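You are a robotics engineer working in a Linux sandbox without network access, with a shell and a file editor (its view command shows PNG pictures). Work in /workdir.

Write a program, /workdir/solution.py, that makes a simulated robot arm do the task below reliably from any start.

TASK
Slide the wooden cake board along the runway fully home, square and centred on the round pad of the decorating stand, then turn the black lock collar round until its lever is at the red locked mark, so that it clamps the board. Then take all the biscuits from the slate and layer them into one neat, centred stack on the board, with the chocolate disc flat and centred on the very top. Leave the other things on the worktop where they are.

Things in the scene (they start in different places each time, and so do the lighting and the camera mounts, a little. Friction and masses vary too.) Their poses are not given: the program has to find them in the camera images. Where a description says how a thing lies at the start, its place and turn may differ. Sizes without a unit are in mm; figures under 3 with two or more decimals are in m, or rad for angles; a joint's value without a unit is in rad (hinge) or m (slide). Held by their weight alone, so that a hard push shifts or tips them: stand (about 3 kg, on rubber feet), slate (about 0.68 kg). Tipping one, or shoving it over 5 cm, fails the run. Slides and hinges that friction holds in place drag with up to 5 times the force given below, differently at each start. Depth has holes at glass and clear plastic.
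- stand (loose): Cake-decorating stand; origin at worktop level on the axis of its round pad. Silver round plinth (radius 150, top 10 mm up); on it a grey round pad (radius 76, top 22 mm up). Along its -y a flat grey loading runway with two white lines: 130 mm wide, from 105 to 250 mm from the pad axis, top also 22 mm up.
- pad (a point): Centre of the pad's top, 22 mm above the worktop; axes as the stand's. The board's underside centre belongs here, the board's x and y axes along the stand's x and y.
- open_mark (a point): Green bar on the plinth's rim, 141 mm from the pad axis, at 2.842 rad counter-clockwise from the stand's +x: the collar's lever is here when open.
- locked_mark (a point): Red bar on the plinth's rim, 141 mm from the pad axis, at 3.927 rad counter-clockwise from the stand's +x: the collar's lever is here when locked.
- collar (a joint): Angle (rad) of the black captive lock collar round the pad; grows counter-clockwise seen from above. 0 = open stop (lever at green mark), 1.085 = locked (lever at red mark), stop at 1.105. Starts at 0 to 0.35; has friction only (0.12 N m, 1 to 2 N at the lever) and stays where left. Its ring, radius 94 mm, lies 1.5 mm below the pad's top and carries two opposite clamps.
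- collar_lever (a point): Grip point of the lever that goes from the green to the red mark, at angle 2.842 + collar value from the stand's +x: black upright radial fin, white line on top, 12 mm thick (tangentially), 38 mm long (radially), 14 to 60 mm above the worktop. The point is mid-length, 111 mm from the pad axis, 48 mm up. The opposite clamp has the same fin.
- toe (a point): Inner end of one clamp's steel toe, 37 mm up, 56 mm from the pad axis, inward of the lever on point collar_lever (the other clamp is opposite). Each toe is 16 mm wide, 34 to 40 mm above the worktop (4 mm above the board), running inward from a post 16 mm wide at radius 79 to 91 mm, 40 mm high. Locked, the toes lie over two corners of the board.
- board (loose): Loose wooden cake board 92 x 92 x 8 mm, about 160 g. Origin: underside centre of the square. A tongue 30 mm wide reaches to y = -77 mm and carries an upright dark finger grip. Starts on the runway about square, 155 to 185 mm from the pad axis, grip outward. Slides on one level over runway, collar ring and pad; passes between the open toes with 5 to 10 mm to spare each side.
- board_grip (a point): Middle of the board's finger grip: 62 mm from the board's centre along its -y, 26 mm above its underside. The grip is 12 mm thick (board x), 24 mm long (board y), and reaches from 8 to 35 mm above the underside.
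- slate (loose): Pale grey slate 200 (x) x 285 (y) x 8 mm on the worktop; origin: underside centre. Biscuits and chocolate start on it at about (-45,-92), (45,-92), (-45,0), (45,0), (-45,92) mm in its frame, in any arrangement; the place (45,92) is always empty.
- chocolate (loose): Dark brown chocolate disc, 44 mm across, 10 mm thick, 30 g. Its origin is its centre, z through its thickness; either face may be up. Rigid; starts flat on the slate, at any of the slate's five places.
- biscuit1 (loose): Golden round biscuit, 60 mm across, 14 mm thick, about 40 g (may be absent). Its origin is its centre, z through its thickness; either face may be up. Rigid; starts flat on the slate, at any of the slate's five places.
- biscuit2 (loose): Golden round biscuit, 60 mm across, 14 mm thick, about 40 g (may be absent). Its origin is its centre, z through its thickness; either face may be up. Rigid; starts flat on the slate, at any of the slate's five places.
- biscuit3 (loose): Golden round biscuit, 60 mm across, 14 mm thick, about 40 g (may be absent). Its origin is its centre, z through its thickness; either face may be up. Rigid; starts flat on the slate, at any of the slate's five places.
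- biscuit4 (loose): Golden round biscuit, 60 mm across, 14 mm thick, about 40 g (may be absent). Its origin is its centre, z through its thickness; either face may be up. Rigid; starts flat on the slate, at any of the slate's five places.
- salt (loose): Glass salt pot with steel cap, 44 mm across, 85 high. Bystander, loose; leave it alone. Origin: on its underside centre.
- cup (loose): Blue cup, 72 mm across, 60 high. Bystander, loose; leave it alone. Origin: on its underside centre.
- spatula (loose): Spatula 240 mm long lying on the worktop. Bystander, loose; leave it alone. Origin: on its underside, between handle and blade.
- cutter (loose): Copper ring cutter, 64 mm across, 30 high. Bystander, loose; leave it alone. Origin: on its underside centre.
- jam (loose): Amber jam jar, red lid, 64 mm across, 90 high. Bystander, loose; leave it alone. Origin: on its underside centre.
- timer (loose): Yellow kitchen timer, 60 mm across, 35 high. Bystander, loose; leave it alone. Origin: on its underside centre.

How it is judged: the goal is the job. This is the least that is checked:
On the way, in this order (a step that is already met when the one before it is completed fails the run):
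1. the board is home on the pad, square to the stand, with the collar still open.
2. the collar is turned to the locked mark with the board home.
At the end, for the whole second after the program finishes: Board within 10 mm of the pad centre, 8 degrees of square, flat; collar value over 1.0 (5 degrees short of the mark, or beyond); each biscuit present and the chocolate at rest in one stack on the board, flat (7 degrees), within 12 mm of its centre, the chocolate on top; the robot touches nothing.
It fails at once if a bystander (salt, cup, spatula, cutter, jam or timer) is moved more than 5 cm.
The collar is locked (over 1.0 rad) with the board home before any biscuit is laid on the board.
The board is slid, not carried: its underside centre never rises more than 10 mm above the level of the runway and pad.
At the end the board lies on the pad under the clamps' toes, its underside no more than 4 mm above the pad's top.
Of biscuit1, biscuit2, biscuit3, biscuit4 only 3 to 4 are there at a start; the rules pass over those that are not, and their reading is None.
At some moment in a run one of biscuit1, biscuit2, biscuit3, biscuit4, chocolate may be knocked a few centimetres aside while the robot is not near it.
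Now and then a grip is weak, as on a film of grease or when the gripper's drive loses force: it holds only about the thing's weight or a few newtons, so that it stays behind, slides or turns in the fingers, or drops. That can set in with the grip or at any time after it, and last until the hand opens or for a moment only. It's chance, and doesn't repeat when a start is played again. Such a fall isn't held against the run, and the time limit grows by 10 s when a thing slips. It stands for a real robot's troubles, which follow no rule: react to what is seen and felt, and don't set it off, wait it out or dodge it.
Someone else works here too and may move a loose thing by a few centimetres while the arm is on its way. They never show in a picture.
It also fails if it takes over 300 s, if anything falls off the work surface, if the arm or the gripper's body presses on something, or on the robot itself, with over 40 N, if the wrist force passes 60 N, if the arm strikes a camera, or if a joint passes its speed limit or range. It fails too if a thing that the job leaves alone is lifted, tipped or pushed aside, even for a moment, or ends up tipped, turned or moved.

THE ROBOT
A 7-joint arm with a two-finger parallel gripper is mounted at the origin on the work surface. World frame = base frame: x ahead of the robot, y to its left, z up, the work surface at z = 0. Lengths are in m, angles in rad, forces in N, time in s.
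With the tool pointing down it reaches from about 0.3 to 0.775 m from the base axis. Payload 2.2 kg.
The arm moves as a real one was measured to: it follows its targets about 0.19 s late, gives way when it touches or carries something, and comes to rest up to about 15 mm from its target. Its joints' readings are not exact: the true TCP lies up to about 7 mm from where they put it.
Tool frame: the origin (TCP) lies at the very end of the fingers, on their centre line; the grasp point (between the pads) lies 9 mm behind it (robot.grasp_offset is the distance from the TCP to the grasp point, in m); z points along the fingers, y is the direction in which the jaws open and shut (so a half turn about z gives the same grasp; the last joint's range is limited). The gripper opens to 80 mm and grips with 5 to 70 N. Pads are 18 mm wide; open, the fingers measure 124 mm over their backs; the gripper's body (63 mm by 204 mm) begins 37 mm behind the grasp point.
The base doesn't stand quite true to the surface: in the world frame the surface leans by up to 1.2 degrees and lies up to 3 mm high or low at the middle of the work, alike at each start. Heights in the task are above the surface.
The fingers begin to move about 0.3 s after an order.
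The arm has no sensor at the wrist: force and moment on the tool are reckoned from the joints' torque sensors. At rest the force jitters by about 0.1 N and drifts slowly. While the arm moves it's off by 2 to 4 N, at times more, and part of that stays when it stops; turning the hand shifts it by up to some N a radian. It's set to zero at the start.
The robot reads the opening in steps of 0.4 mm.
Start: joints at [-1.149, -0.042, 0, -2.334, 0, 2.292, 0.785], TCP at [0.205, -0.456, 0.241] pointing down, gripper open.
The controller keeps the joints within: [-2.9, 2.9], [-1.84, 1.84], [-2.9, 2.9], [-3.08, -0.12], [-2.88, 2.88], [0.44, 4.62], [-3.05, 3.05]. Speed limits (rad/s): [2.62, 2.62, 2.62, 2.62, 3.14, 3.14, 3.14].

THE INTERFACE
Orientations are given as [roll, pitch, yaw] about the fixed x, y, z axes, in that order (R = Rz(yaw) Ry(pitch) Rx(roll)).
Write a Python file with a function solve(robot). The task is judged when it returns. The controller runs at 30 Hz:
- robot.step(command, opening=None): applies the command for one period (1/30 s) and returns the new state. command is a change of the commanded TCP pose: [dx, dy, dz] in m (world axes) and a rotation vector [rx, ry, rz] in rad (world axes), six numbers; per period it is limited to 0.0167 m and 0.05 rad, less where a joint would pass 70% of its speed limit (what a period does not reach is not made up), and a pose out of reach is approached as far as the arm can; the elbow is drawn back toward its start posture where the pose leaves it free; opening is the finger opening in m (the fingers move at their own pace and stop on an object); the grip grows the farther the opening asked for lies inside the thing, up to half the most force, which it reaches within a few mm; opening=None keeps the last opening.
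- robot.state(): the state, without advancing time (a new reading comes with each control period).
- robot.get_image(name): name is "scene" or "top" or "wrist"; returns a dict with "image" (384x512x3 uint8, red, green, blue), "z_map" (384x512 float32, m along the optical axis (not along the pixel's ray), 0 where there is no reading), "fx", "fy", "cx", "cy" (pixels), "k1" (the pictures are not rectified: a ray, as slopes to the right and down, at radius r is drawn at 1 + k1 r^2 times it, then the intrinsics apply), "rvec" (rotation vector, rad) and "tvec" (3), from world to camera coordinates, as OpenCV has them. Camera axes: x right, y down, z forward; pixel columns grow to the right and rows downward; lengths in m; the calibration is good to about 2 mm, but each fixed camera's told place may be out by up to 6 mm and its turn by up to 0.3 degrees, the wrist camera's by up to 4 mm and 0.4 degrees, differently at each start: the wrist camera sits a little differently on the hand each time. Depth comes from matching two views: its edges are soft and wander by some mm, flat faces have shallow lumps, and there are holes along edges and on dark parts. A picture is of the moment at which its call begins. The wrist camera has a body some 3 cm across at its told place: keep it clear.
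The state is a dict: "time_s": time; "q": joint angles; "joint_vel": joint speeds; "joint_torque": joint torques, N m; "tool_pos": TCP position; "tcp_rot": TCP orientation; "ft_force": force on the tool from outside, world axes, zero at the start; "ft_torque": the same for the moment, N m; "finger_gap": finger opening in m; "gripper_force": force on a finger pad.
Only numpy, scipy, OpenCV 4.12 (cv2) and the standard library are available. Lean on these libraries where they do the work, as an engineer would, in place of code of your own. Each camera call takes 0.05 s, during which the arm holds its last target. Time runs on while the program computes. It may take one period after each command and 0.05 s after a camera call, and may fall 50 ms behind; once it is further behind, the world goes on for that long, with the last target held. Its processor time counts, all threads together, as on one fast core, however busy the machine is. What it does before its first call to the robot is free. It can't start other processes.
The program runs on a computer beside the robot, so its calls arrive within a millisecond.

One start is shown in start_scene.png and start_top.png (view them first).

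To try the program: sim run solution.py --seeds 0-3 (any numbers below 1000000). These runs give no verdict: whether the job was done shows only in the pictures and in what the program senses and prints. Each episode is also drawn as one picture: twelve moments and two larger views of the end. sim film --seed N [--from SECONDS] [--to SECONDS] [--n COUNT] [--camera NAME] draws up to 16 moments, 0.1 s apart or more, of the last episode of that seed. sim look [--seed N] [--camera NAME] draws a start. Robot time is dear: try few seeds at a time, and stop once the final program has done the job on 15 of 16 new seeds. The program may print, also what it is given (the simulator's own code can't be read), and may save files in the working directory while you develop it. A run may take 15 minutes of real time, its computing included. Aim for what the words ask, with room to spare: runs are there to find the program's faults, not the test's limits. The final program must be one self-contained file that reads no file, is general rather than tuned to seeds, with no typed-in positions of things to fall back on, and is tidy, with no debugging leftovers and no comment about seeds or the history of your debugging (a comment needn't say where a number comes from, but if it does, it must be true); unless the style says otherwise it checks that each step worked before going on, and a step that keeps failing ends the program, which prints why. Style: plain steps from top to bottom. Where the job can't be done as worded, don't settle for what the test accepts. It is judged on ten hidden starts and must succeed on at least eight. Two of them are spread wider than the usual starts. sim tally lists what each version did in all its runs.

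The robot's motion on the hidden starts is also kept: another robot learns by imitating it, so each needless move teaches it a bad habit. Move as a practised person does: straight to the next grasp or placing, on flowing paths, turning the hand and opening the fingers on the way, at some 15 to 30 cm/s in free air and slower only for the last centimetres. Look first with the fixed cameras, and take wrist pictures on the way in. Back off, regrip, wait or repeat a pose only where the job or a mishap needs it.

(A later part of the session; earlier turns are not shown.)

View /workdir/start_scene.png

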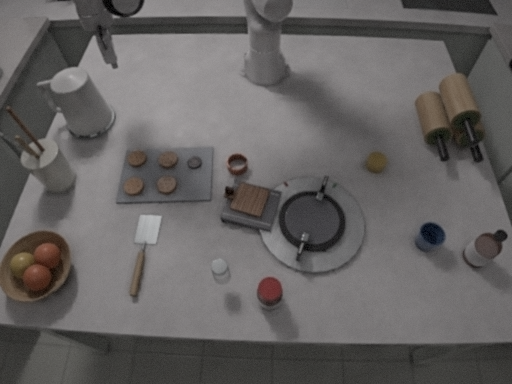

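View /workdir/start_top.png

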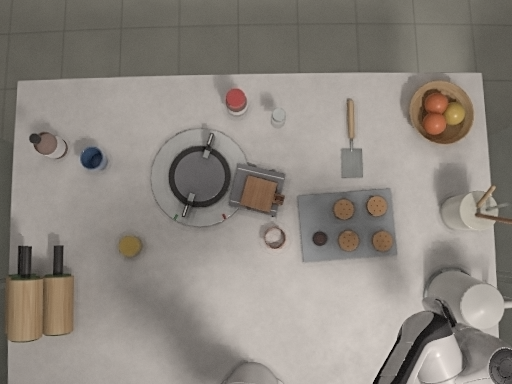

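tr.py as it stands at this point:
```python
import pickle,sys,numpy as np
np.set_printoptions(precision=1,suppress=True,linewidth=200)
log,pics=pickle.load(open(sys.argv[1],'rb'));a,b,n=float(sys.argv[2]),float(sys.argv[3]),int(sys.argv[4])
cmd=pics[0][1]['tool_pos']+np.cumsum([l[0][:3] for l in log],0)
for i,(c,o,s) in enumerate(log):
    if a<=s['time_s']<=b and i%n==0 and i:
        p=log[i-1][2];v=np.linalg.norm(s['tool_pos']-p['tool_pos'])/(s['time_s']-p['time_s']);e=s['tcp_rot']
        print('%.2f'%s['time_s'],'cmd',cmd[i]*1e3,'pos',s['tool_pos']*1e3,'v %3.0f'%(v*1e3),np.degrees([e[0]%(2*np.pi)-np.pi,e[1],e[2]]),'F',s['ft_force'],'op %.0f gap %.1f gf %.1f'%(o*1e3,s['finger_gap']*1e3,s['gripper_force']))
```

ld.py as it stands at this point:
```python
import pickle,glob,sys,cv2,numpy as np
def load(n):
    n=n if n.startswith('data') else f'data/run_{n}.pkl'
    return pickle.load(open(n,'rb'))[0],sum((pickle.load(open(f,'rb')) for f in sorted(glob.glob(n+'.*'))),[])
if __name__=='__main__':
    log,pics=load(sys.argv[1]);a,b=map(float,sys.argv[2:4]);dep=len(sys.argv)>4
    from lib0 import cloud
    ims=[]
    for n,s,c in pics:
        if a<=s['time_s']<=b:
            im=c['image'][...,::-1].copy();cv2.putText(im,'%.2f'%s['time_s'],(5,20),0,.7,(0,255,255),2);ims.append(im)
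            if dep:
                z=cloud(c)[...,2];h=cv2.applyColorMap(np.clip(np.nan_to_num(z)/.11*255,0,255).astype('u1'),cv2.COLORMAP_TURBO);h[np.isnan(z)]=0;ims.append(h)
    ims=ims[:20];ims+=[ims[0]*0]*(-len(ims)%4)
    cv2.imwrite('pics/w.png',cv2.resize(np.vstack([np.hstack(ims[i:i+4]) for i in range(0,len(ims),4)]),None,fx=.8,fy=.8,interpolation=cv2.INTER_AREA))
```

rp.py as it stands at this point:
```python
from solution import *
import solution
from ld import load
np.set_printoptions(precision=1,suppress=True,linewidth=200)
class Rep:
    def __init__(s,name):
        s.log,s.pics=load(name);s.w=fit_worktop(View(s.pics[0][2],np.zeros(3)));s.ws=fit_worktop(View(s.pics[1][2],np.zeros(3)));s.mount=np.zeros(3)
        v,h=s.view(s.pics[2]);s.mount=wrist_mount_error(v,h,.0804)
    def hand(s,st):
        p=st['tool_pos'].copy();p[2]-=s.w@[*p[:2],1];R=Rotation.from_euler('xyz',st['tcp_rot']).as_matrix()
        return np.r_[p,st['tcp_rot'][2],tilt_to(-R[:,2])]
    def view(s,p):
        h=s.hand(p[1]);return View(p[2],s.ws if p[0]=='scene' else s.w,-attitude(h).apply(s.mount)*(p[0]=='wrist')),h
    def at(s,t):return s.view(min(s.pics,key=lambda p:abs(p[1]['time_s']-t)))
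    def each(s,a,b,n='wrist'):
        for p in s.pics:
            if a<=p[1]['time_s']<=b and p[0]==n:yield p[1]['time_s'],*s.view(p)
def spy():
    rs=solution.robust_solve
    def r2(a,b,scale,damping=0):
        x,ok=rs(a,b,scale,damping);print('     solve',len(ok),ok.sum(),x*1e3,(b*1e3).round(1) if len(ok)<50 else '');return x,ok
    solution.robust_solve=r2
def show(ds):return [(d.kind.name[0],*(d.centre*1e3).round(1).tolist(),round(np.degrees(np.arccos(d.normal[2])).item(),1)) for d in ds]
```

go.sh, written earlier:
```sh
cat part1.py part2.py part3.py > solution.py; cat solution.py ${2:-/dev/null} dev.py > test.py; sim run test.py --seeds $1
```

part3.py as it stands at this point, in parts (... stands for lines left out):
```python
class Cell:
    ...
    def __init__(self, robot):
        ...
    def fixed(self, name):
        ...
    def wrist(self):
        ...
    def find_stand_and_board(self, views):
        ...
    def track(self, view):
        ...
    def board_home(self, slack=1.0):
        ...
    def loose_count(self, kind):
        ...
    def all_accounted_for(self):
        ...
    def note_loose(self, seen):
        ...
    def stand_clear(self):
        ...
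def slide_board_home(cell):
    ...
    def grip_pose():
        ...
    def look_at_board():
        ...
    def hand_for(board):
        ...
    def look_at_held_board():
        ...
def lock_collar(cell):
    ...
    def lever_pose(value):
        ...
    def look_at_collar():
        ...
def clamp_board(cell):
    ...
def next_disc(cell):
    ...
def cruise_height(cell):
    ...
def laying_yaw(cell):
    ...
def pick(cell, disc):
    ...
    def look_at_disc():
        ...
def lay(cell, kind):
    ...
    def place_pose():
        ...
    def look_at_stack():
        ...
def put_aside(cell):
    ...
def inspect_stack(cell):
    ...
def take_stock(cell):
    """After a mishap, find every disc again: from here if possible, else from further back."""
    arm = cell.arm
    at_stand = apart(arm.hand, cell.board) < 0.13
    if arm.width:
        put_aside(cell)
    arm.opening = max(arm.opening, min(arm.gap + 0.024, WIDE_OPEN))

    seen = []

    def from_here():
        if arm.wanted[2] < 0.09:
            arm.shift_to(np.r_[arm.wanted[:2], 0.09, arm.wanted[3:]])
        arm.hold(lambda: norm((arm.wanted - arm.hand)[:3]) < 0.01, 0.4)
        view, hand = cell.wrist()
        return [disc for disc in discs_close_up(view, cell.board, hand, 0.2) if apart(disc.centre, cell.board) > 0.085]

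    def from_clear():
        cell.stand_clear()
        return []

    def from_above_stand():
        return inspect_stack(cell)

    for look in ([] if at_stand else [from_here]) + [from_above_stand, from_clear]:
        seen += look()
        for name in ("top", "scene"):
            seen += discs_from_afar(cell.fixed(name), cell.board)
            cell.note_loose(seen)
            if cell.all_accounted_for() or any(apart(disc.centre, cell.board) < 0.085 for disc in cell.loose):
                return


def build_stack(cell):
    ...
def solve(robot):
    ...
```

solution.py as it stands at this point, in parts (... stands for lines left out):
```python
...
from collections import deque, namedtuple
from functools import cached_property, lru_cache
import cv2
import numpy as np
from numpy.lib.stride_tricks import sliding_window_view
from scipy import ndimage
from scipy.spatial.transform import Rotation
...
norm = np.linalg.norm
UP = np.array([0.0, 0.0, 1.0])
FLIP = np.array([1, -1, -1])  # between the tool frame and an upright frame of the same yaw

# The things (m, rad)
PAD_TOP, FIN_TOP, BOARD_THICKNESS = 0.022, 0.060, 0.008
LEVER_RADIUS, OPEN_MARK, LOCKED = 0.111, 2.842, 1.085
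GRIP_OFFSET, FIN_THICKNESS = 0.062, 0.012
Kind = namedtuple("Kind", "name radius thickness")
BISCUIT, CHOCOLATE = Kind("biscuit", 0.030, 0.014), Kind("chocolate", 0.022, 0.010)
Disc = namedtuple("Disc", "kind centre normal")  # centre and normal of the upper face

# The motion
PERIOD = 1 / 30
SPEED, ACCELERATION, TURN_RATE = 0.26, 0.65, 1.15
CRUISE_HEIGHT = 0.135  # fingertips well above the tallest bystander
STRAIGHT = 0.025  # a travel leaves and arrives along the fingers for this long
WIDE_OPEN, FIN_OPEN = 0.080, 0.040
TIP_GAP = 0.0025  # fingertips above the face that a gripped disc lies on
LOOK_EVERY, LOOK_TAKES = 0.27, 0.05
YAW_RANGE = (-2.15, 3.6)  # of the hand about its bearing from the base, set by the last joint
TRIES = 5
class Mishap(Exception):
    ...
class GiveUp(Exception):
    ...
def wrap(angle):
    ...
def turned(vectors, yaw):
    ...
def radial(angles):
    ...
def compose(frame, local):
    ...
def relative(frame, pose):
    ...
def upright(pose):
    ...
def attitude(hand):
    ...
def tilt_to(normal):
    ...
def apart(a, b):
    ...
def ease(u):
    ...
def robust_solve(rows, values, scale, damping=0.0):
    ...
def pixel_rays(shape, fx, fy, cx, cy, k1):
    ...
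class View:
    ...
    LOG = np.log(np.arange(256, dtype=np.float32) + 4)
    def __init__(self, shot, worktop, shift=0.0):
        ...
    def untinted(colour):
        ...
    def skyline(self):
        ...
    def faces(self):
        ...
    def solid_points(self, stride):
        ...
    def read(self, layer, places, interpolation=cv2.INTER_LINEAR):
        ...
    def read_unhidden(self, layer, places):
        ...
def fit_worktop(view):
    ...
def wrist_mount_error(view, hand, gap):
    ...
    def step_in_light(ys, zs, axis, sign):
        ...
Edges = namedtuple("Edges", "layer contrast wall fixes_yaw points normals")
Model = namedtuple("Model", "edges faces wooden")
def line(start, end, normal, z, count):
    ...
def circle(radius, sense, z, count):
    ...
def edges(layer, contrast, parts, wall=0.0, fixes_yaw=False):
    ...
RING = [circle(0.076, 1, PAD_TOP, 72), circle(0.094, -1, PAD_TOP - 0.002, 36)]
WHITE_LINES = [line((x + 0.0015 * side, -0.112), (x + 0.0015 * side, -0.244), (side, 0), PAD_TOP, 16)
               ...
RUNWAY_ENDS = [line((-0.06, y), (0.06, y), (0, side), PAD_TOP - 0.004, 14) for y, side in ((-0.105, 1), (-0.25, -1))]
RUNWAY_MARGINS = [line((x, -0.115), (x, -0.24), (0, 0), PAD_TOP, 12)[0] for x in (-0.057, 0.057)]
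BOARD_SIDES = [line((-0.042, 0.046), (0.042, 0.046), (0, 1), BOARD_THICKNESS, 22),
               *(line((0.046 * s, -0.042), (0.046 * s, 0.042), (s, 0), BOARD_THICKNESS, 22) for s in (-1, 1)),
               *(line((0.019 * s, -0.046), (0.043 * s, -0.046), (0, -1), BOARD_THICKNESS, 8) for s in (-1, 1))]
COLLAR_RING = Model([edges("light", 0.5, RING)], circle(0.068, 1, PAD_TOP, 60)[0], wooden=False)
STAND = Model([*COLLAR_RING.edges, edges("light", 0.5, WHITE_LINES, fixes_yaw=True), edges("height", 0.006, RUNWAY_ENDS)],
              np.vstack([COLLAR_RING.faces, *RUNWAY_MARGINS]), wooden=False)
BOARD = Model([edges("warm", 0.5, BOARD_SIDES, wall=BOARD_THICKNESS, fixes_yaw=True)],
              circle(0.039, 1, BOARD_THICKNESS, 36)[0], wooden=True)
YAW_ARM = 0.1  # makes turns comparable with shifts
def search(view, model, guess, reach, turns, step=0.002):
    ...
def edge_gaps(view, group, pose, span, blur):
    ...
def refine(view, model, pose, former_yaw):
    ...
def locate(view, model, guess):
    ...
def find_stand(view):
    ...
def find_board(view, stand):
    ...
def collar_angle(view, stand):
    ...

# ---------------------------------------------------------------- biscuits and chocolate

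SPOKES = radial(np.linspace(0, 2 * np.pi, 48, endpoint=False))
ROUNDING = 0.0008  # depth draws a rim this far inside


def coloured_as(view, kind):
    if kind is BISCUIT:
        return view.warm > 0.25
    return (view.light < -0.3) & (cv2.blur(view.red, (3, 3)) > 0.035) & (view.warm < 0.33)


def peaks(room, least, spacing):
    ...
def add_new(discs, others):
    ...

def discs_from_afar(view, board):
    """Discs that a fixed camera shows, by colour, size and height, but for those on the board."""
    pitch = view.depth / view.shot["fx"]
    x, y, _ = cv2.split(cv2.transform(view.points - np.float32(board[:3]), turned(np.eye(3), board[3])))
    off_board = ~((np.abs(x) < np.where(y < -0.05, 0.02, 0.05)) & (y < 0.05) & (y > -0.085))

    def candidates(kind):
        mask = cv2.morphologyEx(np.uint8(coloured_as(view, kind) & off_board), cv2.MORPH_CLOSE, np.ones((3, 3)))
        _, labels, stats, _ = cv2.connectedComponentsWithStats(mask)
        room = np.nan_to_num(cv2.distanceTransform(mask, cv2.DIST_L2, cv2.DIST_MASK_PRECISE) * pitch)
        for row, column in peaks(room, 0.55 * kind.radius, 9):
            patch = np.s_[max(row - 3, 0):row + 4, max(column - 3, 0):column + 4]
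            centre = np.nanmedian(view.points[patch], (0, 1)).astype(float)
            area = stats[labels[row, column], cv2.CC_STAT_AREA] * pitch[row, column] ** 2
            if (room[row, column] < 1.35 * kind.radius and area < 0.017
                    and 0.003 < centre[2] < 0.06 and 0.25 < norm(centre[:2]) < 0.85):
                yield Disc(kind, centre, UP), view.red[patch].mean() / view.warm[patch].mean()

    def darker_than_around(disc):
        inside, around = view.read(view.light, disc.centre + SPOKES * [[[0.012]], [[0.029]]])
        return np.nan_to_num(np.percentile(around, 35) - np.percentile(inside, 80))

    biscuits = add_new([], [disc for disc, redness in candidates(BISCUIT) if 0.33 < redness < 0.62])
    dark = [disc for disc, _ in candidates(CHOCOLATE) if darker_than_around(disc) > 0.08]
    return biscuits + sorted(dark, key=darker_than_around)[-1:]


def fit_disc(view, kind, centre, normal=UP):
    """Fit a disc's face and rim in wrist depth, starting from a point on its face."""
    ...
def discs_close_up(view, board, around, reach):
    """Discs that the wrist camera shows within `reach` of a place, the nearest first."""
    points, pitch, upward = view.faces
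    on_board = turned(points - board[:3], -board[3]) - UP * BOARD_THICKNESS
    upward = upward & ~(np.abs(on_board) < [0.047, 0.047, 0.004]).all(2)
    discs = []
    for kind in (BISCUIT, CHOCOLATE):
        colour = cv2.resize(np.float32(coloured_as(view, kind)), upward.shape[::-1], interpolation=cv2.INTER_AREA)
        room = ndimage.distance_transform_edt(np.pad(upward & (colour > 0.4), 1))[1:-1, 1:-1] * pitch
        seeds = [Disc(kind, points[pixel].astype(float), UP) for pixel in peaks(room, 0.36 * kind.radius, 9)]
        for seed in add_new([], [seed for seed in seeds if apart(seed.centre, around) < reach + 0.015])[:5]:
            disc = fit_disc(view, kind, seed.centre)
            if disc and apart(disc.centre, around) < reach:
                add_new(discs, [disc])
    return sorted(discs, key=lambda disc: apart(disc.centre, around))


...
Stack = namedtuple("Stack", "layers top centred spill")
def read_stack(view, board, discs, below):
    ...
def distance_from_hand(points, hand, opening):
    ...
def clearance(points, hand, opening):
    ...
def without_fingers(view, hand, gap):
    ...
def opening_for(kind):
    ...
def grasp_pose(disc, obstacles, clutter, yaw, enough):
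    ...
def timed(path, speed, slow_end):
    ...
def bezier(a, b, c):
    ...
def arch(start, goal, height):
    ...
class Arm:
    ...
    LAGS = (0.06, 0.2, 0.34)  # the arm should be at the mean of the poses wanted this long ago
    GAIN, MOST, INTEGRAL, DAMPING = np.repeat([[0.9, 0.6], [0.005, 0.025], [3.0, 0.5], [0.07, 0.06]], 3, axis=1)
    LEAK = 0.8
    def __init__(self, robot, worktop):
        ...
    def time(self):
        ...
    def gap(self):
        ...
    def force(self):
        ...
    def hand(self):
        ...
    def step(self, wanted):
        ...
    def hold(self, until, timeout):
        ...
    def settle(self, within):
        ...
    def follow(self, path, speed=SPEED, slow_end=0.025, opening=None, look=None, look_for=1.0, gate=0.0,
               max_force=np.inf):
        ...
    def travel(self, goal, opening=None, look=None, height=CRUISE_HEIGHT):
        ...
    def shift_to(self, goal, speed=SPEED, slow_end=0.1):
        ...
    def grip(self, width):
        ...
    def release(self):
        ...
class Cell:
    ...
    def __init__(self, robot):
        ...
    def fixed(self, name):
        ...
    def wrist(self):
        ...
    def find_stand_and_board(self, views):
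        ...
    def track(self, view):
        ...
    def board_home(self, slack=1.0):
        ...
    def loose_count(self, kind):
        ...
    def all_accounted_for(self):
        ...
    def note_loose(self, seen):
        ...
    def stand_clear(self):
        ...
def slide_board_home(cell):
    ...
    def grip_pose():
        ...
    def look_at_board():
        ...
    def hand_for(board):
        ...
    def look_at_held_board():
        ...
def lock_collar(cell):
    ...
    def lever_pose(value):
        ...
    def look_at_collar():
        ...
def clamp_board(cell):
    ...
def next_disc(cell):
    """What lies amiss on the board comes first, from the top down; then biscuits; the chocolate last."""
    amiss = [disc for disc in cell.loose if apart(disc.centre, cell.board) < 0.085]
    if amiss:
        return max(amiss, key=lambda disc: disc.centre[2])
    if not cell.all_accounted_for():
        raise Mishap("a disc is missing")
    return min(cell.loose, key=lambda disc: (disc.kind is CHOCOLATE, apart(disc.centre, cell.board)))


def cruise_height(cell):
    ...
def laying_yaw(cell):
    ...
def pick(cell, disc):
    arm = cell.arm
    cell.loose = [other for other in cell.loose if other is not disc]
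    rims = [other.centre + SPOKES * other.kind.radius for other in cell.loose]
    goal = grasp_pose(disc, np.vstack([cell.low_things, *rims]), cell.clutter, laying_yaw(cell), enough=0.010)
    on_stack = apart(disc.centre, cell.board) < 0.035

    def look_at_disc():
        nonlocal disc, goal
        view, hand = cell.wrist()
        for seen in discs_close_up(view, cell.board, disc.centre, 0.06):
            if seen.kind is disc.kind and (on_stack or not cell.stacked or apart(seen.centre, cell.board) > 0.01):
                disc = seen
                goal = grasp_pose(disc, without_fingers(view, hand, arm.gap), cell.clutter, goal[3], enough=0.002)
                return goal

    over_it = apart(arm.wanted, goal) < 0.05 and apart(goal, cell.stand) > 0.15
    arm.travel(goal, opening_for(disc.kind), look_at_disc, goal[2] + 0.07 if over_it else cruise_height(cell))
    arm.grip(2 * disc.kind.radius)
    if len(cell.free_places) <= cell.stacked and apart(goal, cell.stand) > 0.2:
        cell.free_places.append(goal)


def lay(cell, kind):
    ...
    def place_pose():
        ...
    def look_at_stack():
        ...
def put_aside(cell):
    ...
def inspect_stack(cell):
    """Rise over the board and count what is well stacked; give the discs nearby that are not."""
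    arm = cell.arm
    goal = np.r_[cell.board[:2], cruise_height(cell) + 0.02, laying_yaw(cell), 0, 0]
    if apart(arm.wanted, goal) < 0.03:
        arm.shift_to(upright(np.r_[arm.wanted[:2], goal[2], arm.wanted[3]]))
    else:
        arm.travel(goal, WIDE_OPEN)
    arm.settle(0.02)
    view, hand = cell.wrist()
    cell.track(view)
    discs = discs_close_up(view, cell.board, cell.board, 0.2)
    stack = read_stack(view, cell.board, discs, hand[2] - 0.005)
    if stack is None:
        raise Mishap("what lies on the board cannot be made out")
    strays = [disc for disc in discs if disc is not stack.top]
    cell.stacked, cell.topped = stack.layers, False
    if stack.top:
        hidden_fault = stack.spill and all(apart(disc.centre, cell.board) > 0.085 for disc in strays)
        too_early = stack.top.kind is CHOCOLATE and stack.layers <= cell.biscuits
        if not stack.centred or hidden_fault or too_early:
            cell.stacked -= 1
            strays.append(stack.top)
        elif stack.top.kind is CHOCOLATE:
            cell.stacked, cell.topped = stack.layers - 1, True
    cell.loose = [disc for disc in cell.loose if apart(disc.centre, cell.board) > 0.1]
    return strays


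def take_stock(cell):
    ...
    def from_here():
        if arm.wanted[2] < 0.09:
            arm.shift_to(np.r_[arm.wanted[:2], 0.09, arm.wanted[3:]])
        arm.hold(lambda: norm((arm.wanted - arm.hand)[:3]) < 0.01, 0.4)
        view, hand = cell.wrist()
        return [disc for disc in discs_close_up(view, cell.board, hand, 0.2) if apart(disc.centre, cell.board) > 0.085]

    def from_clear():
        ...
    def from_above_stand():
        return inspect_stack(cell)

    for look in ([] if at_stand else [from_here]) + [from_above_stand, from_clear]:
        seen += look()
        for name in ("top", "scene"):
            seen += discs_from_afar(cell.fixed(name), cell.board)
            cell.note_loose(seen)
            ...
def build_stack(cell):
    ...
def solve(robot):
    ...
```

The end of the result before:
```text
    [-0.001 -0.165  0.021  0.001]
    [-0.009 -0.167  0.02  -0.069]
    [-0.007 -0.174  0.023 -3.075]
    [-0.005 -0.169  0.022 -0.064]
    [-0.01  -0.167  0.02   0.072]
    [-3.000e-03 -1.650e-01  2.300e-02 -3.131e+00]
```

```bash
cd /workdir; sed -i 's/seen += look()/seen = look() + seen/' part3.py; bash go.sh 118,129,115,126 verbose.py || true
```

```text
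seed 118: ran (56.83 s, 0.21 s of it while the program computed)
  peaks (forces smoothed over 0.04 s; joint_speed as a share of its limit): {'wrist_N': 10.05, 'joint_speed': 0.43}; upsets: ['biscuit2 knocked at 26.9 s']
  printed:
      14.5 board [ 2.7  0.7 22.1  9.3] collar 1.071
      21.7 L 1 b [-0.2 -1.1 21.8] True False
      29.9 L 2 b [ 0.3 -1.3 36.2] True False
      38.5 L 3 b [ 0.1 -1.8 49.7] True False
      47.2 L 4 b [-0.4 -1.3 63.9] True False
      54.6 L 5 c [-0.1 -1.3 73.9] True False
      55.4 L 5 c [-0.2 -2.2 73.8] True False
    Done: board clamped, 4 biscuits stacked, chocolate on top.
    data/run_1316213080.pkl t=55.4
seed 129: ran (52.3 s, 0.23 s of it while the program computed)
  peaks (forces smoothed over 0.04 s; joint_speed as a share of its limit): {'wrist_N': 10.0, 'joint_speed': 0.44}
  printed:
      14.6 board [ 1.5  0.7 21.9 10.6] collar 1.086
      20.8 L 1 b [-0.2 -0.9 22. ] True False
      27.8 L 2 b [-0.1 -1.3 36.3] True False
      35.4 L 3 b [ 0.1 -1.3 49.7] True False
      43.2 L 4 b [ 0.2 -1.3 64.1] True False
    50.0 s: stacking: the chocolate does not lie as it should
      50.8 L 5 c [-0.  -1.8 74.4] True False
      50.9 board [ 1.   0.8 21.3  0.7] collar 1.086
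    Done: board clamped, 4 biscuits stacked, chocolate on top.
    data/run_1314593192.pkl t=50.9
seed 115: ran (63.65 s, 0.15 s of it while the program computed)
  peaks (forces smoothed over 0.04 s; joint_speed as a share of its limit): {'wrist_N': 10.3, 'joint_speed': 0.45}; upsets: ['biscuit1 knocked at 38.2 s']
  printed:
      13.9 board [-1.5 -1.8 22.3 17.9] collar 1.080
      20.7 L 1 b [-0.3 -0.6 21.9] True False
      28.4 L 2 b [-0.1 -1.3 35.7] True False
      36.7 L 3 b [-0.4 -1.5 49.8] True False
    43.5 s: stacking: a biscuit is still to come
      49.7 L 2 b [ 0.3 -2.1 35.7] True False
      49.7 board [-0.9 -1.  22.2 11.2] collar 1.080
      54.4 L 3 b [-1.2 -0.3 49.8] True False
      61.5 L 4 c [-0.4 -0.8 59.7] True False
    Done: board clamped, 3 biscuits stacked, chocolate on top.
    data/run_1325005536.pkl t=62.3
seed 126: ran (61.23 s, 0.17 s of it while the program computed)
  peaks (forces smoothed over 0.04 s; joint_speed as a share of its limit): {'wrist_N': 9.81, 'joint_speed': 0.49}; upsets: ['biscuit1 knocked at 26.5 s']
  printed:
      13.6 board [ 1.1 -1.1 22.2 14.8] collar 1.074
      21.2 L 1 b [ 0.3 -1.1 21.5] True False
      29.8 L 2 b [ 0.7 -0.9 35.9] True False
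      39.1 L 3 b [ 0.6 -1.4 49.4] True False
      48.5 L 4 b [ 0.2 -1.8 63.1] True False
    53.0 s: stacking: it slipped out of the fingers
      53.6 board [ 1.1 -0.3 21.8  9.4] collar 1.074
      59.0 L 5 c [ 0.8 -1.6 73.5] True False
      59.8 L 5 c [ 1.  -1.7 74. ] True False
    Done: board clamped, 4 biscuits stacked, chocolate on top.
    data/run_1336661022.pkl t=59.8
seed 115 drawn, picture: /workdir/pics/film_62_115.png
seed 118 drawn, picture: /workdir/pics/film_62_118.png
seed 126 drawn, picture: /workdir/pics/film_62_126.png
seed 129 drawn, picture: /workdir/pics/film_62_129.png
4 run
```

View /workdir/pics/film_62_118.png

```bash
cd /workdir; python3 tr.py data/run_1316213080.pkl 2.5 9 5; python3 ld.py 1325005536 36.5 55; cp pics/w.png pics/w1.png; python3 ld.py 1314593192 48.5 51 d; python3 -c "
import cv2,numpy as np
cv2.imwrite('pics/w.png',np.vstack([cv2.imread('pics/'+f) for f in('w1.png','w.png')]))"
```

View /workdir/pics/w.png

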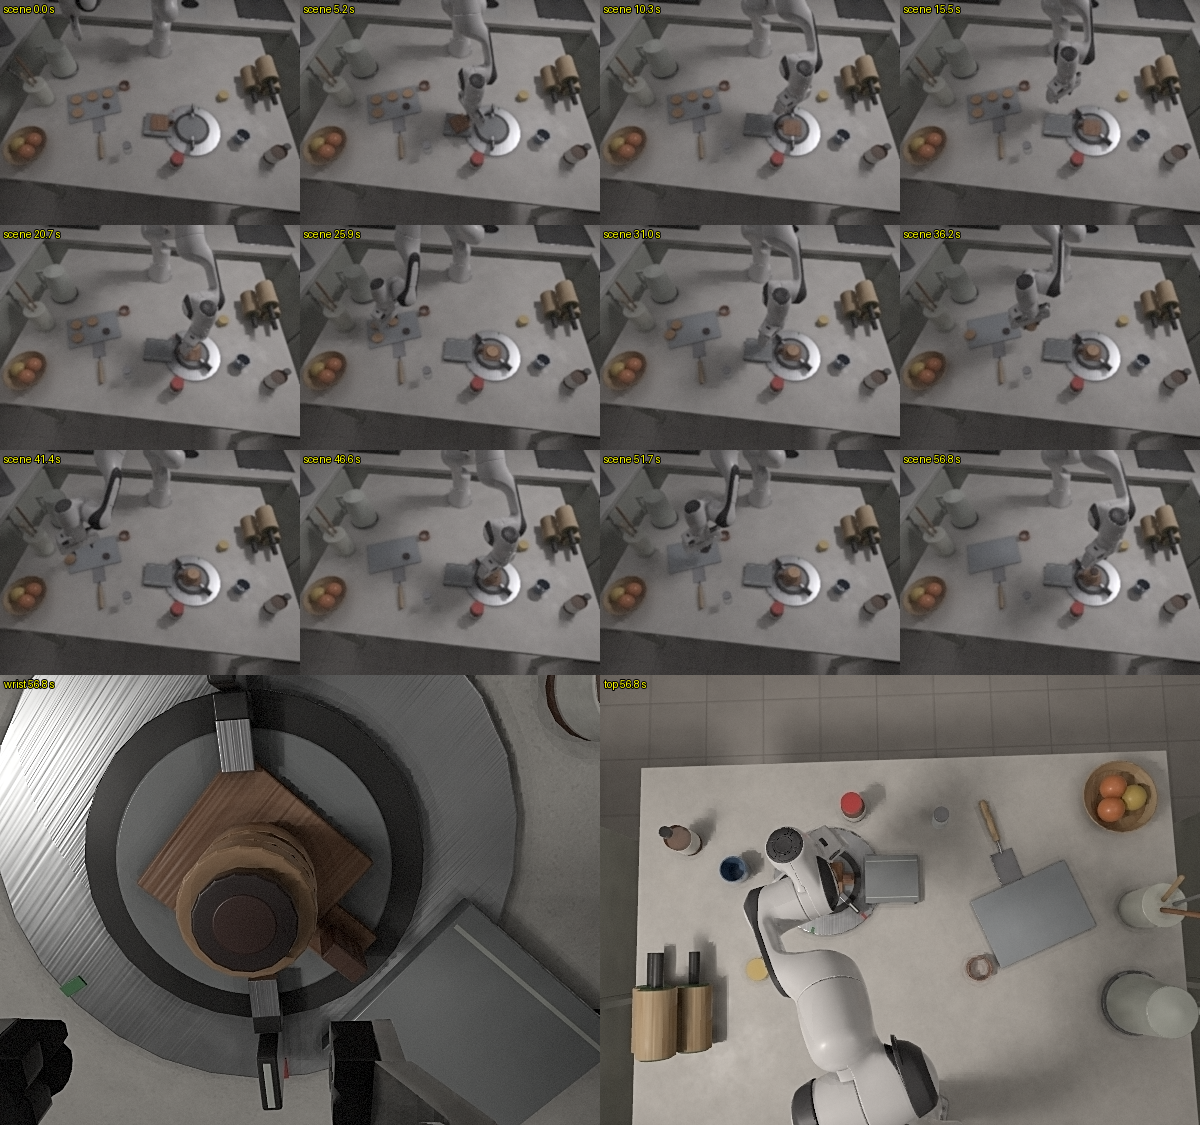

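```text
2.66 cmd [530.9   4.1 155.9] pos [491.6 -34.9 174.1] v 261 [ -0.3  -0.2 -83.7] F [-0.8 -2.2 -0.6] op 40 gap 40.0 gf 0.0
2.83 cmd [558.   40.4 137.9] pos [515.3   0.9 162.8] v 265 [ -0.3  -0.1 -84.8] F [-1.  -2.1  0.1] op 40 gap 40.0 gf 0.0
3.04 cmd [591.  77. 114.] pos [546.1  42.4 144.1] v 248 [ -0.3   0.  -86. ] F [-0.3 -2.   0.3] op 40 gap 40.0 gf 0.0
3.26 cmd [604.5  97.   80.5] pos [577.9  79.3 117.3] v 251 [ -0.3   0.2 -86.8] F [-0.3 -1.9  1.6] op 40 gap 40.0 gf 0.0
3.48 cmd [606.8 100.4  58.5] pos [593.3  99.8  78.3] v 196 [ -0.7   0.3 -87.1] F [-0.1  1.   1.6] op 40 gap 40.0 gf 0.0
3.64 cmd [605.3 103.5  52.3] pos [596.   99.8  57.9] v  80 [ -0.9   0.3 -87.2] F [-0.2 -1.8  0.1] op 40 gap 40.0 gf 0.0
3.81 cmd [603.4 103.1  46.2] pos [596.6  99.9  50.6] v  33 [ -0.7   0.  -87.1] F [ 0.4 -1.3  1.6] op 40 gap 40.0 gf 0.0
3.98 cmd [602.8 102.7  45.9] pos [596.2 100.6  46.8] v  15 [ -0.6  -0.3 -86.9] F [0.2 0.1 1. ] op 4 gap 40.0 gf 0.0
4.14 cmd [601.6 103.8  45.6] pos [596.4 100.1  45.8] v   4 [ -0.5  -0.4 -87.2] F [-0.1 -0.2  1.3] op 4 gap 40.0 gf 0.0
4.31 cmd [600.8 103.   46.8] pos [596.4 100.8  45.1] v   8 [ -0.5  -0.4 -87.3] F [ 0.4 -0.3  0.6] op 4 gap 27.7 gf 0.0
4.47 cmd [600.2 102.6  47.8] pos [596.4 101.2  44.5] v   4 [ -0.5  -0.4 -87.3] F [-0.4  0.4  5.9] op 4 gap 11.9 gf 34.9
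4.64 cmd [588.5 101.8  48. ] pos [596.9 101.3  44.6] v   2 [ -0.4  -0.4 -86.7] F [-1.6 -0.9  2.1] op 4 gap 11.9 gf 34.9
4.81 cmd [573.   98.3  48.6] pos [593.9 101.3  44.5] v  39 [ -0.3  -0.3 -79.8] F [ 2.  -1.5  3.2] op 4 gap 11.9 gf 34.9
4.97 cmd [561.5  94.4  48.8] pos [583.1  99.   44.5] v  77 [ -0.4  -0.2 -70.3] F [ 1.6 -1.6  2. ] op 4 gap 11.9 gf 34.9
5.14 cmd [552.2  89.   49. ] pos [570.8  94.6  44.5] v  78 [ -0.4  -0.1 -59.2] F [ 1.1 -0.1  1.3] op 4 gap 11.9 gf 34.9
5.31 cmd [545.3  83.3  48.8] pos [560.2  88.   44.6] v  72 [ -0.5  -0.  -48.3] F [1.6 0.1 1.7] op 4 gap 11.9 gf 34.9
5.47 cmd [540.2  74.8  48.4] pos [552.1  81.5  44.8] v  58 [ -0.4   0.1 -37.2] F [ 0.8 -0.6  2.9] op 4 gap 11.9 gf 34.8
5.64 cmd [537.2  66.3  48. ] pos [546.5  73.8  44.8] v  58 [ -0.3   0.1 -26.1] F [0.4 0.7 1.6] op 4 gap 11.9 gf 34.8
5.81 cmd [536.3  58.2  47.5] pos [543.1  64.8  44.8] v  56 [ -0.3   0.2 -15. ] F [-0.4  0.3  1.3] op 4 gap 11.9 gf 34.8
5.97 cmd [538.   49.8  46.8] pos [541.8  56.1  44.8] v  51 [-0.2  0.2 -3.9] F [0.  1.2 1.6] op 4 gap 11.9 gf 34.8
6.14 cmd [542.7  42.4  45.5] pos [542.1  47.9  45.3] v  49 [-0.2  0.1  7.3] F [-1.1 -0.1 -0.9] op 4 gap 11.9 gf 34.8
6.31 cmd [552.2  36.2  44.2] pos [542.7  40.6  45.6] v  39 [-0.2  0.1 18.4] F [-0.3  0.7 -1. ] op 4 gap 11.9 gf 34.8
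6.47 cmd [562.7  31.7  43.3] pos [546.3  34.9  45.5] v  51 [-0.2 -0.2 29.5] F [-2.  -0.1 -2.2] op 4 gap 11.9 gf 34.8
6.64 cmd [572.3  29.4  43.9] pos [555.2  31.   44.4] v  66 [-0.3 -0.4 40.4] F [-4.1 -0.1  0.5] op 4 gap 11.9 gf 34.8
6.86 cmd [585.   33.2  42.7] pos [568.7  28.8  44.6] v  61 [-0.4 -0.3 54.3] F [-2.1 -1.8 -0.1] op 4 gap 11.9 gf 34.8
7.03 cmd [600.2  43.   42.3] pos [578.8  31.8  44.6] v  73 [-0.5 -0.2 64.5] F [-2.3 -2.1 -0.4] op 4 gap 11.9 gf 34.8
7.24 cmd [612.3  64.1  42.3] pos [594.2  42.6  44.3] v  91 [-0.3 -0.3 78.4] F [-2.6 -3.5  0.9] op 4 gap 11.9 gf 34.8
7.46 cmd [609.   86.1  42.9] pos [606.7  62.8  44. ] v 124 [-0.5 -0.5 87.7] F [-1.  -3.2  1.1] op 4 gap 11.9 gf 34.8
7.67 cmd [610.9 107.3  42.8] pos [607.4  90.3  44.6] v 119 [-0.6 -0.4 90.5] F [-1.5 -3.5  1. ] op 4 gap 11.9 gf 34.8
7.84 cmd [609.5 128.7  42.6] pos [607.7 105.4  45.1] v  88 [-0.6 -0.3 91. ] F [-1.7 -2.5 -0.1] op 4 gap 11.9 gf 34.8
8.06 cmd [610.3 148.9  42.6] pos [607.4 130.1  45.5] v 123 [-0.6 -0.3 91. ] F [-0.5 -3.2  0.8] op 4 gap 11.9 gf 34.8
8.28 cmd [610.1 151.6  42.5] pos [607.6 149.1  45.8] v  48 [-0.6 -0.3 90.7] F [-0.2 -2.4  1.9] op 4 gap 11.9 gf 34.8
8.44 cmd [609.3 155.8  42.8] pos [608.2 151.9  45.5] v  10 [-0.5 -0.3 90.3] F [-2.6 -4.1  2.4] op 4 gap 11.9 gf 34.9
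8.66 cmd [607.8 154.6  43.3] pos [609.1 154.2  45.1] v  11 [-0.5 -0.2 89.7] F [-3.5 -3.5  4.9] op 33 gap 11.9 gf 35.0
8.82 cmd [606.7 154.1  43.4] pos [609.5 154.7  45.1] v   1 [-0.4 -0.2 89.6] F [-2.  -1.9  4.1] op 33 gap 11.9 gf 35.0
8.99 cmd [606.3 153.9  44.2] pos [609.1 154.3  44.4] v  21 [-0.3 -0.2 89.5] F [-1.6 -1.2  0.2] op 33 gap 15.0 gf 0.0
```

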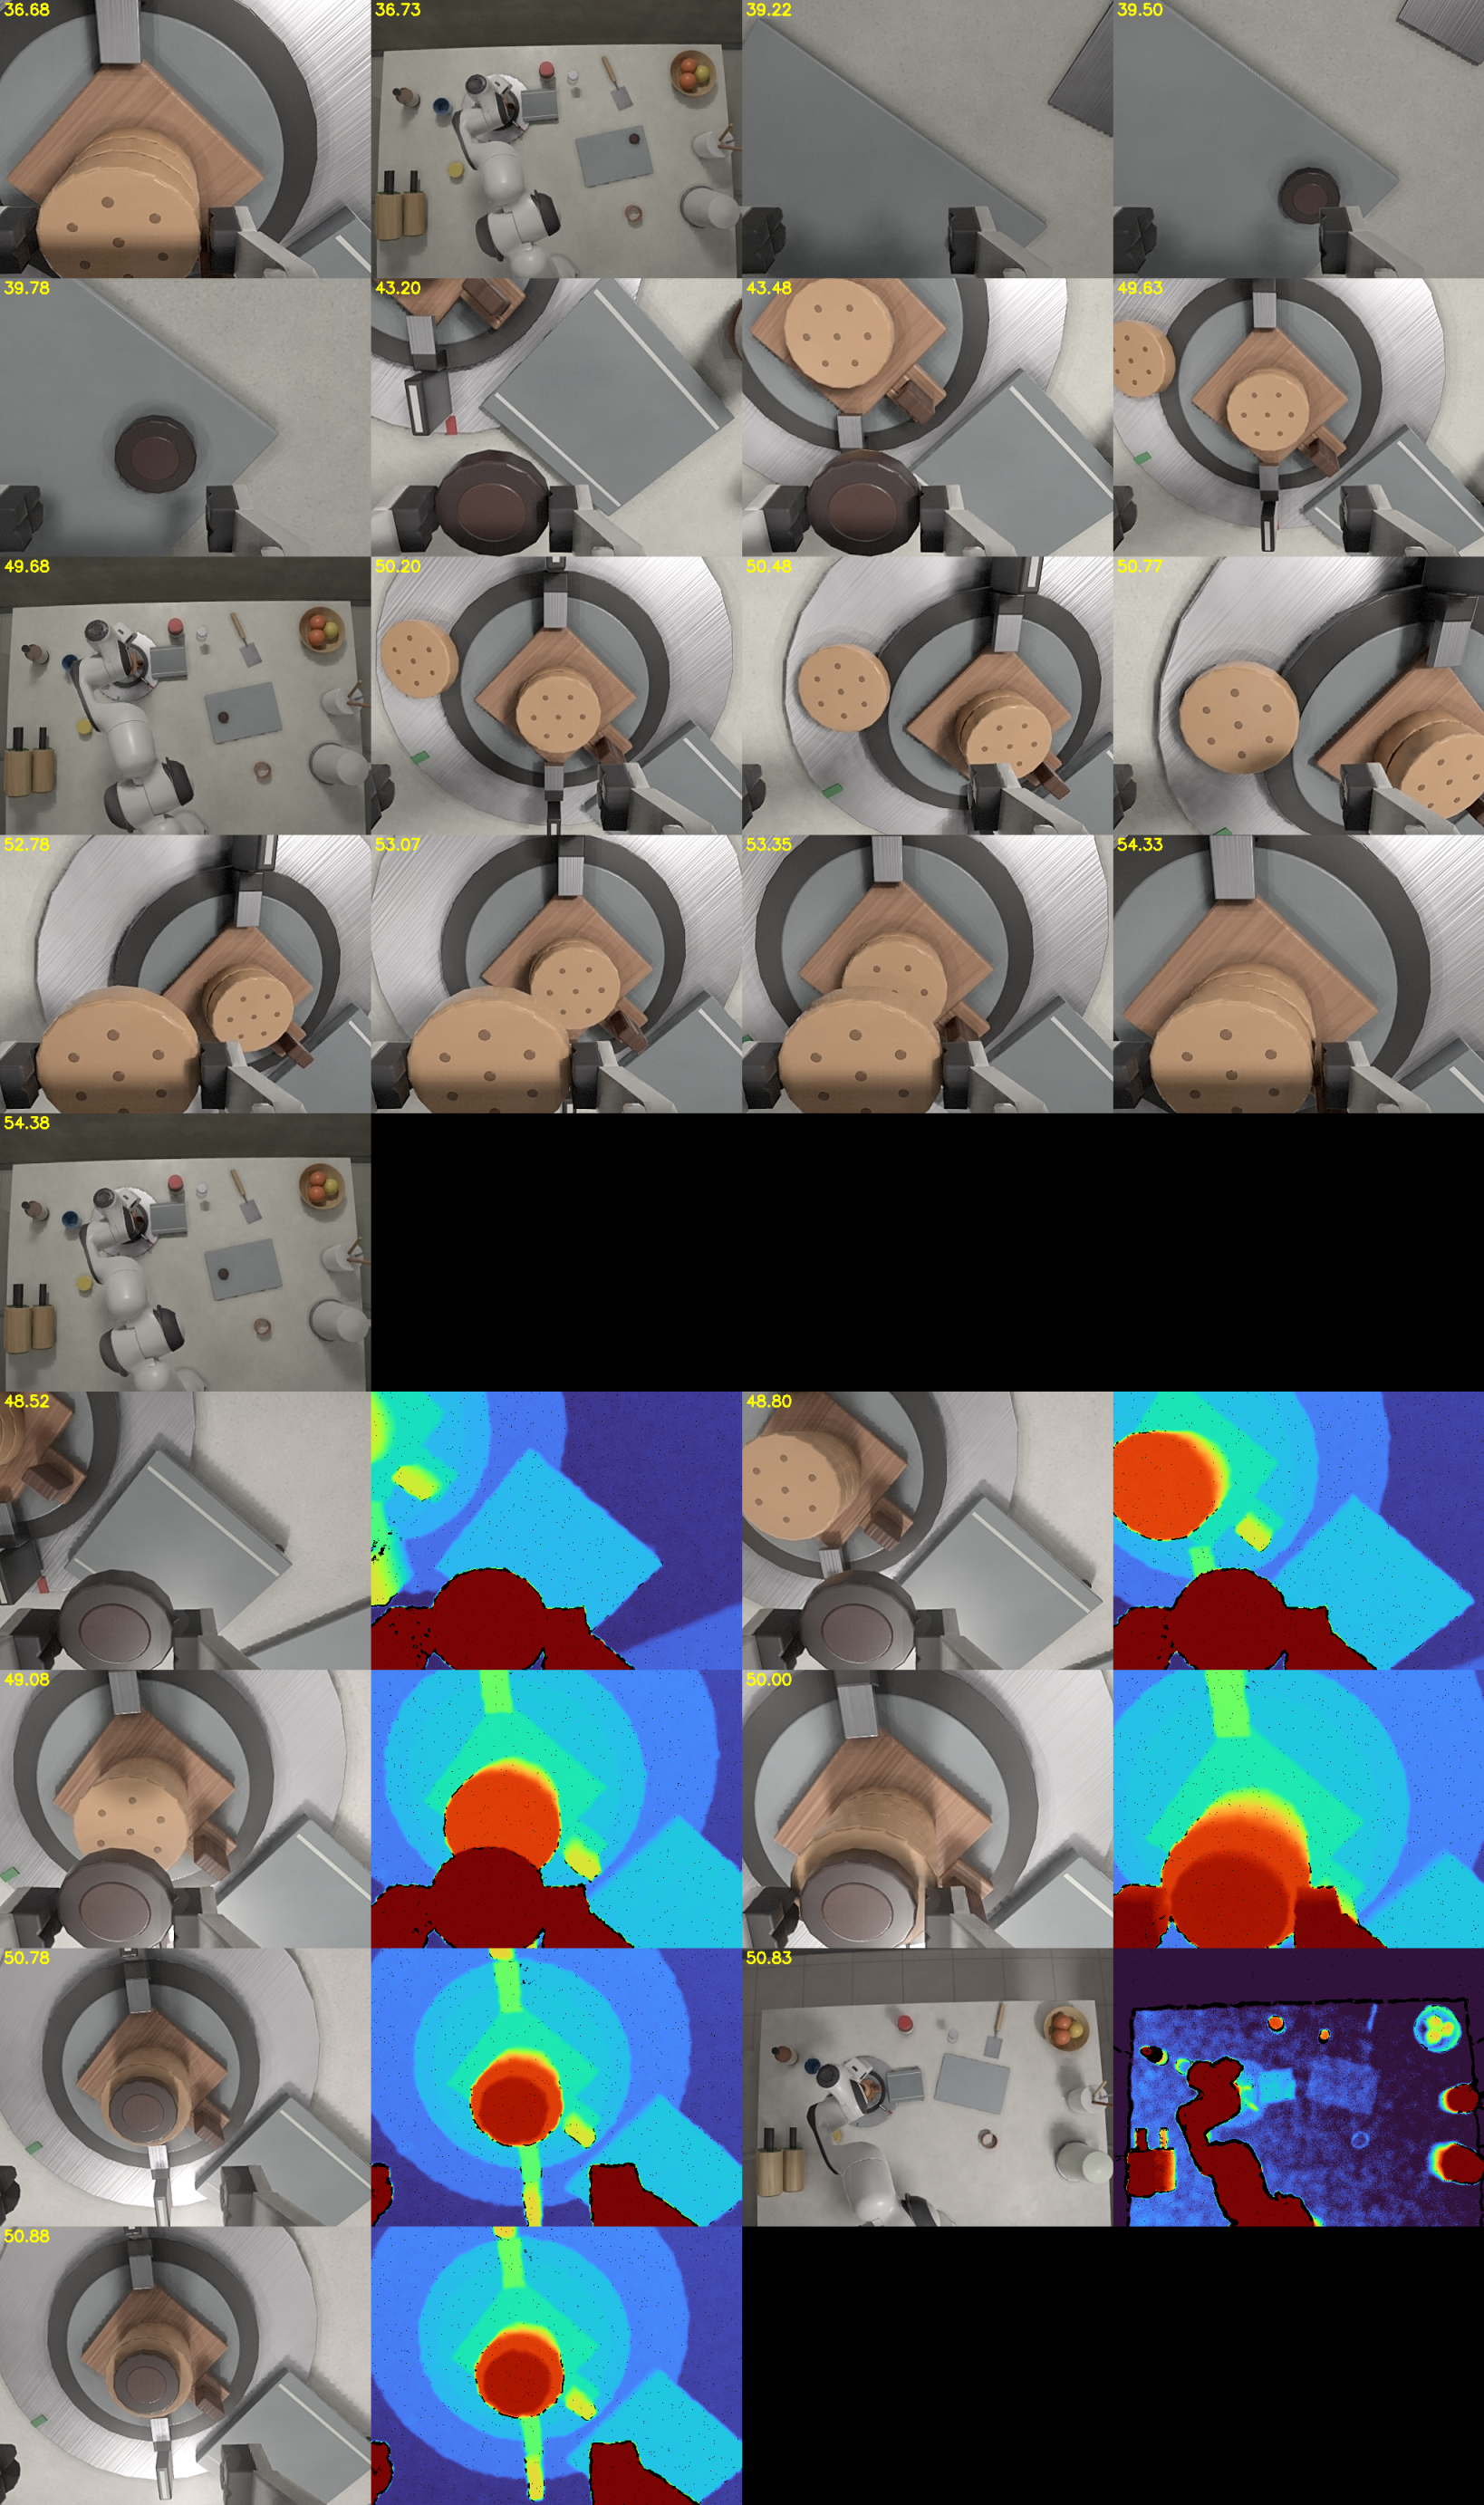

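```bash
cd /workdir; python3 - <<'E'
def rep(a,b):
    global s
    assert a in s,a
    s=s.replace(a,b)
s=open('part1.py').read()
a=s.index('def coloured_as');b=s.index('def peaks')
s=s[:a]+'''def golden(warm, red):
    """Biscuit colour: redder than the timer, yellower than copper and chocolate."""
    return (warm > 0.25) & (red > 0.31 * warm) & (red < 0.64 * warm)


'''+s[b:]
rep('''    def candidates(kind):
        mask = cv2.morphologyEx(np.uint8(coloured_as(view, kind) & off_board),''','''    def candidates(kind, colour):
        mask = cv2.morphologyEx(np.uint8(colour & off_board),''')
rep("view.red[patch].mean() / view.warm[patch].mean()","golden(view.warm[patch].mean(), view.red[patch].mean())")
rep('''    biscuits = add_new([], [disc for disc, redness in candidates(BISCUIT) if 0.33 < redness < 0.62])
    dark = [disc for disc, _ in candidates(CHOCOLATE) if darker''','''    brown = (view.light < -0.3) & (cv2.blur(view.red, (3, 3)) > 0.035) & (view.warm < 0.33)
    biscuits = add_new([], [disc for disc, is_golden in candidates(BISCUIT, view.warm > 0.25) if is_golden])
    dark = [disc for disc, _ in candidates(CHOCOLATE, brown) if darker''')
a=s.index("    discs = []\n    for kind in (BISCUIT, CHOCOLATE):\n        colour");b=s.index("    return sorted(discs, key=lambda disc: apart(disc.centre, around))")
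s=s[:a]+'''    colours = (cv2.resize(layer, upward.shape[::-1], interpolation=cv2.INTER_AREA) for layer in (view.warm, view.red))
    biscuity = cv2.medianBlur(np.uint8(golden(*colours)), 5) > 0

    def promising(seed):
        """Near the place, higher than much around it, and not as tall as the salt pot unless on the board."""
        around_it = view.read(view.height, seed.centre + SPOKES[None] * (seed.kind.radius + 0.012), cv2.INTER_NEAREST)
        return (apart(seed.centre, around) < reach + 0.015 and (around_it < seed.centre[2] - 0.004).mean() > 0.2
                and (seed.centre[2] < 0.07 or apart(seed.centre, board) < 0.09))

    discs = []
    for kind, colour in ((BISCUIT, biscuity), (CHOCOLATE, ~biscuity & (view.light[2::4, 2::4] < 0.25))):
        room = ndimage.distance_transform_edt(np.pad(upward & colour, 1))[1:-1, 1:-1] * pitch
        seeds = [Disc(kind, points[pixel].astype(float), UP) for pixel in peaks(room, 0.36 * kind.radius, 9)
                 if room[pixel] < 1.2 * kind.radius]
        for seed in add_new([], filter(promising, seeds))[:5]:
            disc = fit_disc(view, kind, seed.centre)
            if disc and apart(disc.centre, around) < reach:
                add_new(discs, [disc])
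'''+s[b:]
open('part1.py','w').write(s)
s=open('part3.py').read()
rep('''    arm.grip(2 * disc.kind.radius)
''','''    if disc.kind is CHOCOLATE and apart(goal, cell.board) > ON_BOARD:
        if any(seen.kind is BISCUIT for seen in discs_from_afar(cell.fixed("top"), cell.board)):
            raise Mishap("a biscuit has come off the stack")
    arm.grip(2 * disc.kind.radius)
''')
s=s.replace("cell.board) < 0.085","cell.board) < ON_BOARD").replace("cell.board) > 0.085","cell.board) > ON_BOARD")
open('part3.py','w').write(s)
s=open('part1.py').read()
rep('Kind = namedtuple','ON_BOARD = 0.085  # a disc nearer than this to the board\'s centre is in the stack\'s way\nKind = namedtuple')
open('part1.py','w').write(s)
E
cat part1.py part2.py part3.py > solution.py; cat > t8.py <<'E'
from rp import *
import time
for n in sys.argv[1:] if (sys:=__import__('sys')) else 0:
    r=Rep(n);v,h=r.at(0);s=find_stand(v);b=np.r_[s[:2],.022,s[3]];out=[];T=[]
    for t,v,h in r.each(14.5,300):
        b2=locate(v,BOARD,b);b=b if b2 is None else b2
        t0=time.process_time();ds=discs_close_up(v,b,h,.25);T.append(time.process_time()-t0)
        out.append('%.1f:'%t+','.join('%s%d'%(d.kind.name[0],d.centre[2]*1e3) for d in ds))
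    print(n,max(T),' '.join(out))
E
OPENBLAS_NUM_THREADS=1 python3 t8.py 1314593192 1325005536 1336661022 1316213080
```

```text
1314593192 0.012101589999999884 15.9:b23 16.2:b22,c20 16.5:b22,c19 19.2: 19.5:b128 19.8:b90,c25 20.7:b45 22.7:c20 23.0:b22,c18,b24 23.3:b21 26.2: 26.5:b132,b44 26.8:b102 27.7:b59 30.0:b23 30.3:b22,b23 30.6:b21,b22 33.9: 34.2:b134,b58 34.5:b109 35.4:b73 37.8:c18,b24 38.1:b23 38.4:b22 41.8: 42.0:b139,b72 42.3:b121 43.2:b87 45.1:c20 45.4:c19 45.7:c19 48.5: 48.8:c155,b86 49.1:c136,b87 50.0:c97 50.8: 50.9:c97
1325005536 0.014897729999999942 15.6:b20 15.8:b20 16.1:b20 19.1: 19.4:b126 19.7:b87 20.6:b44 23.0:b21 23.3:b20,c17 23.6:b20,c17 26.8: 27.1:b129,b44 27.4:b99 28.3:b58 31.0:c17,b21 31.3:b20,c17 31.6:b20,c16 35.2: 35.5:b132,b57 35.7:b109 36.7:b72 39.2: 39.5:c17 39.8:c17 43.2: 43.5:c134,b57 49.6:b58,b29 50.2:b58,b29 50.5:b31,b59 50.8:b31,b60 52.8:b59 53.1:b144,b59 53.4:b122 54.3:b72 56.4:c16 56.7:c16 57.0:c16 60.0: 60.2:c136,b72 60.5:c116,b72 61.5:c82 62.2:c82 62.3:c82
1336661022 0.01263006000000022 15.7:c15 16.0:b16,c13 16.3:b16,c13 19.7: 20.0:b121 20.3:b84 21.2:b39 24.0:c13 24.3:b17,c12 24.6:b16 28.3: 28.6:b125,b38 28.9:b95 29.8:b53 32.9:b18,b19 33.2:b17,b18 33.5:b16,b17 37.6: 37.9:b128,b52 38.1:b104 39.0:b66 42.2:c12 42.5:b18 42.8:b17 47.0: 47.2:b132,b66 47.5:b117 48.5:b81 51.0:c14 51.3:c13 51.5:c13 53.5:c13 53.6:c13 53.9:c13 54.2:c13 57.5: 57.8:c144,b80 58.1:c126,b81 59.0:c91 59.8: 59.8:
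1316213080 0.01237483000000017 16.4:b25,c21 16.7:b24,c20 16.9:b23,c20 20.2: 20.5:b124 20.8:b88,c27 21.7:b47 24.2:c21,b26 24.5:b25,c19,b26 24.8:b24 28.3: 28.6:b129,b46 28.9:b100 29.8:b61 32.6:c19,b26,b27 32.9:b25,b25 33.2:b24,b24 37.0: 37.2:b133,b60 37.5:b111 38.4:b75 41.3:c19 41.6:b26 41.9:b25 45.7: 46.0:b139,b74 46.3:b123 47.2:b89 49.4: 49.7:c21 50.0:c20 53.1: 53.3:c154,b88 53.6:c135,b89 54.6:c99 55.4: 55.4:
```

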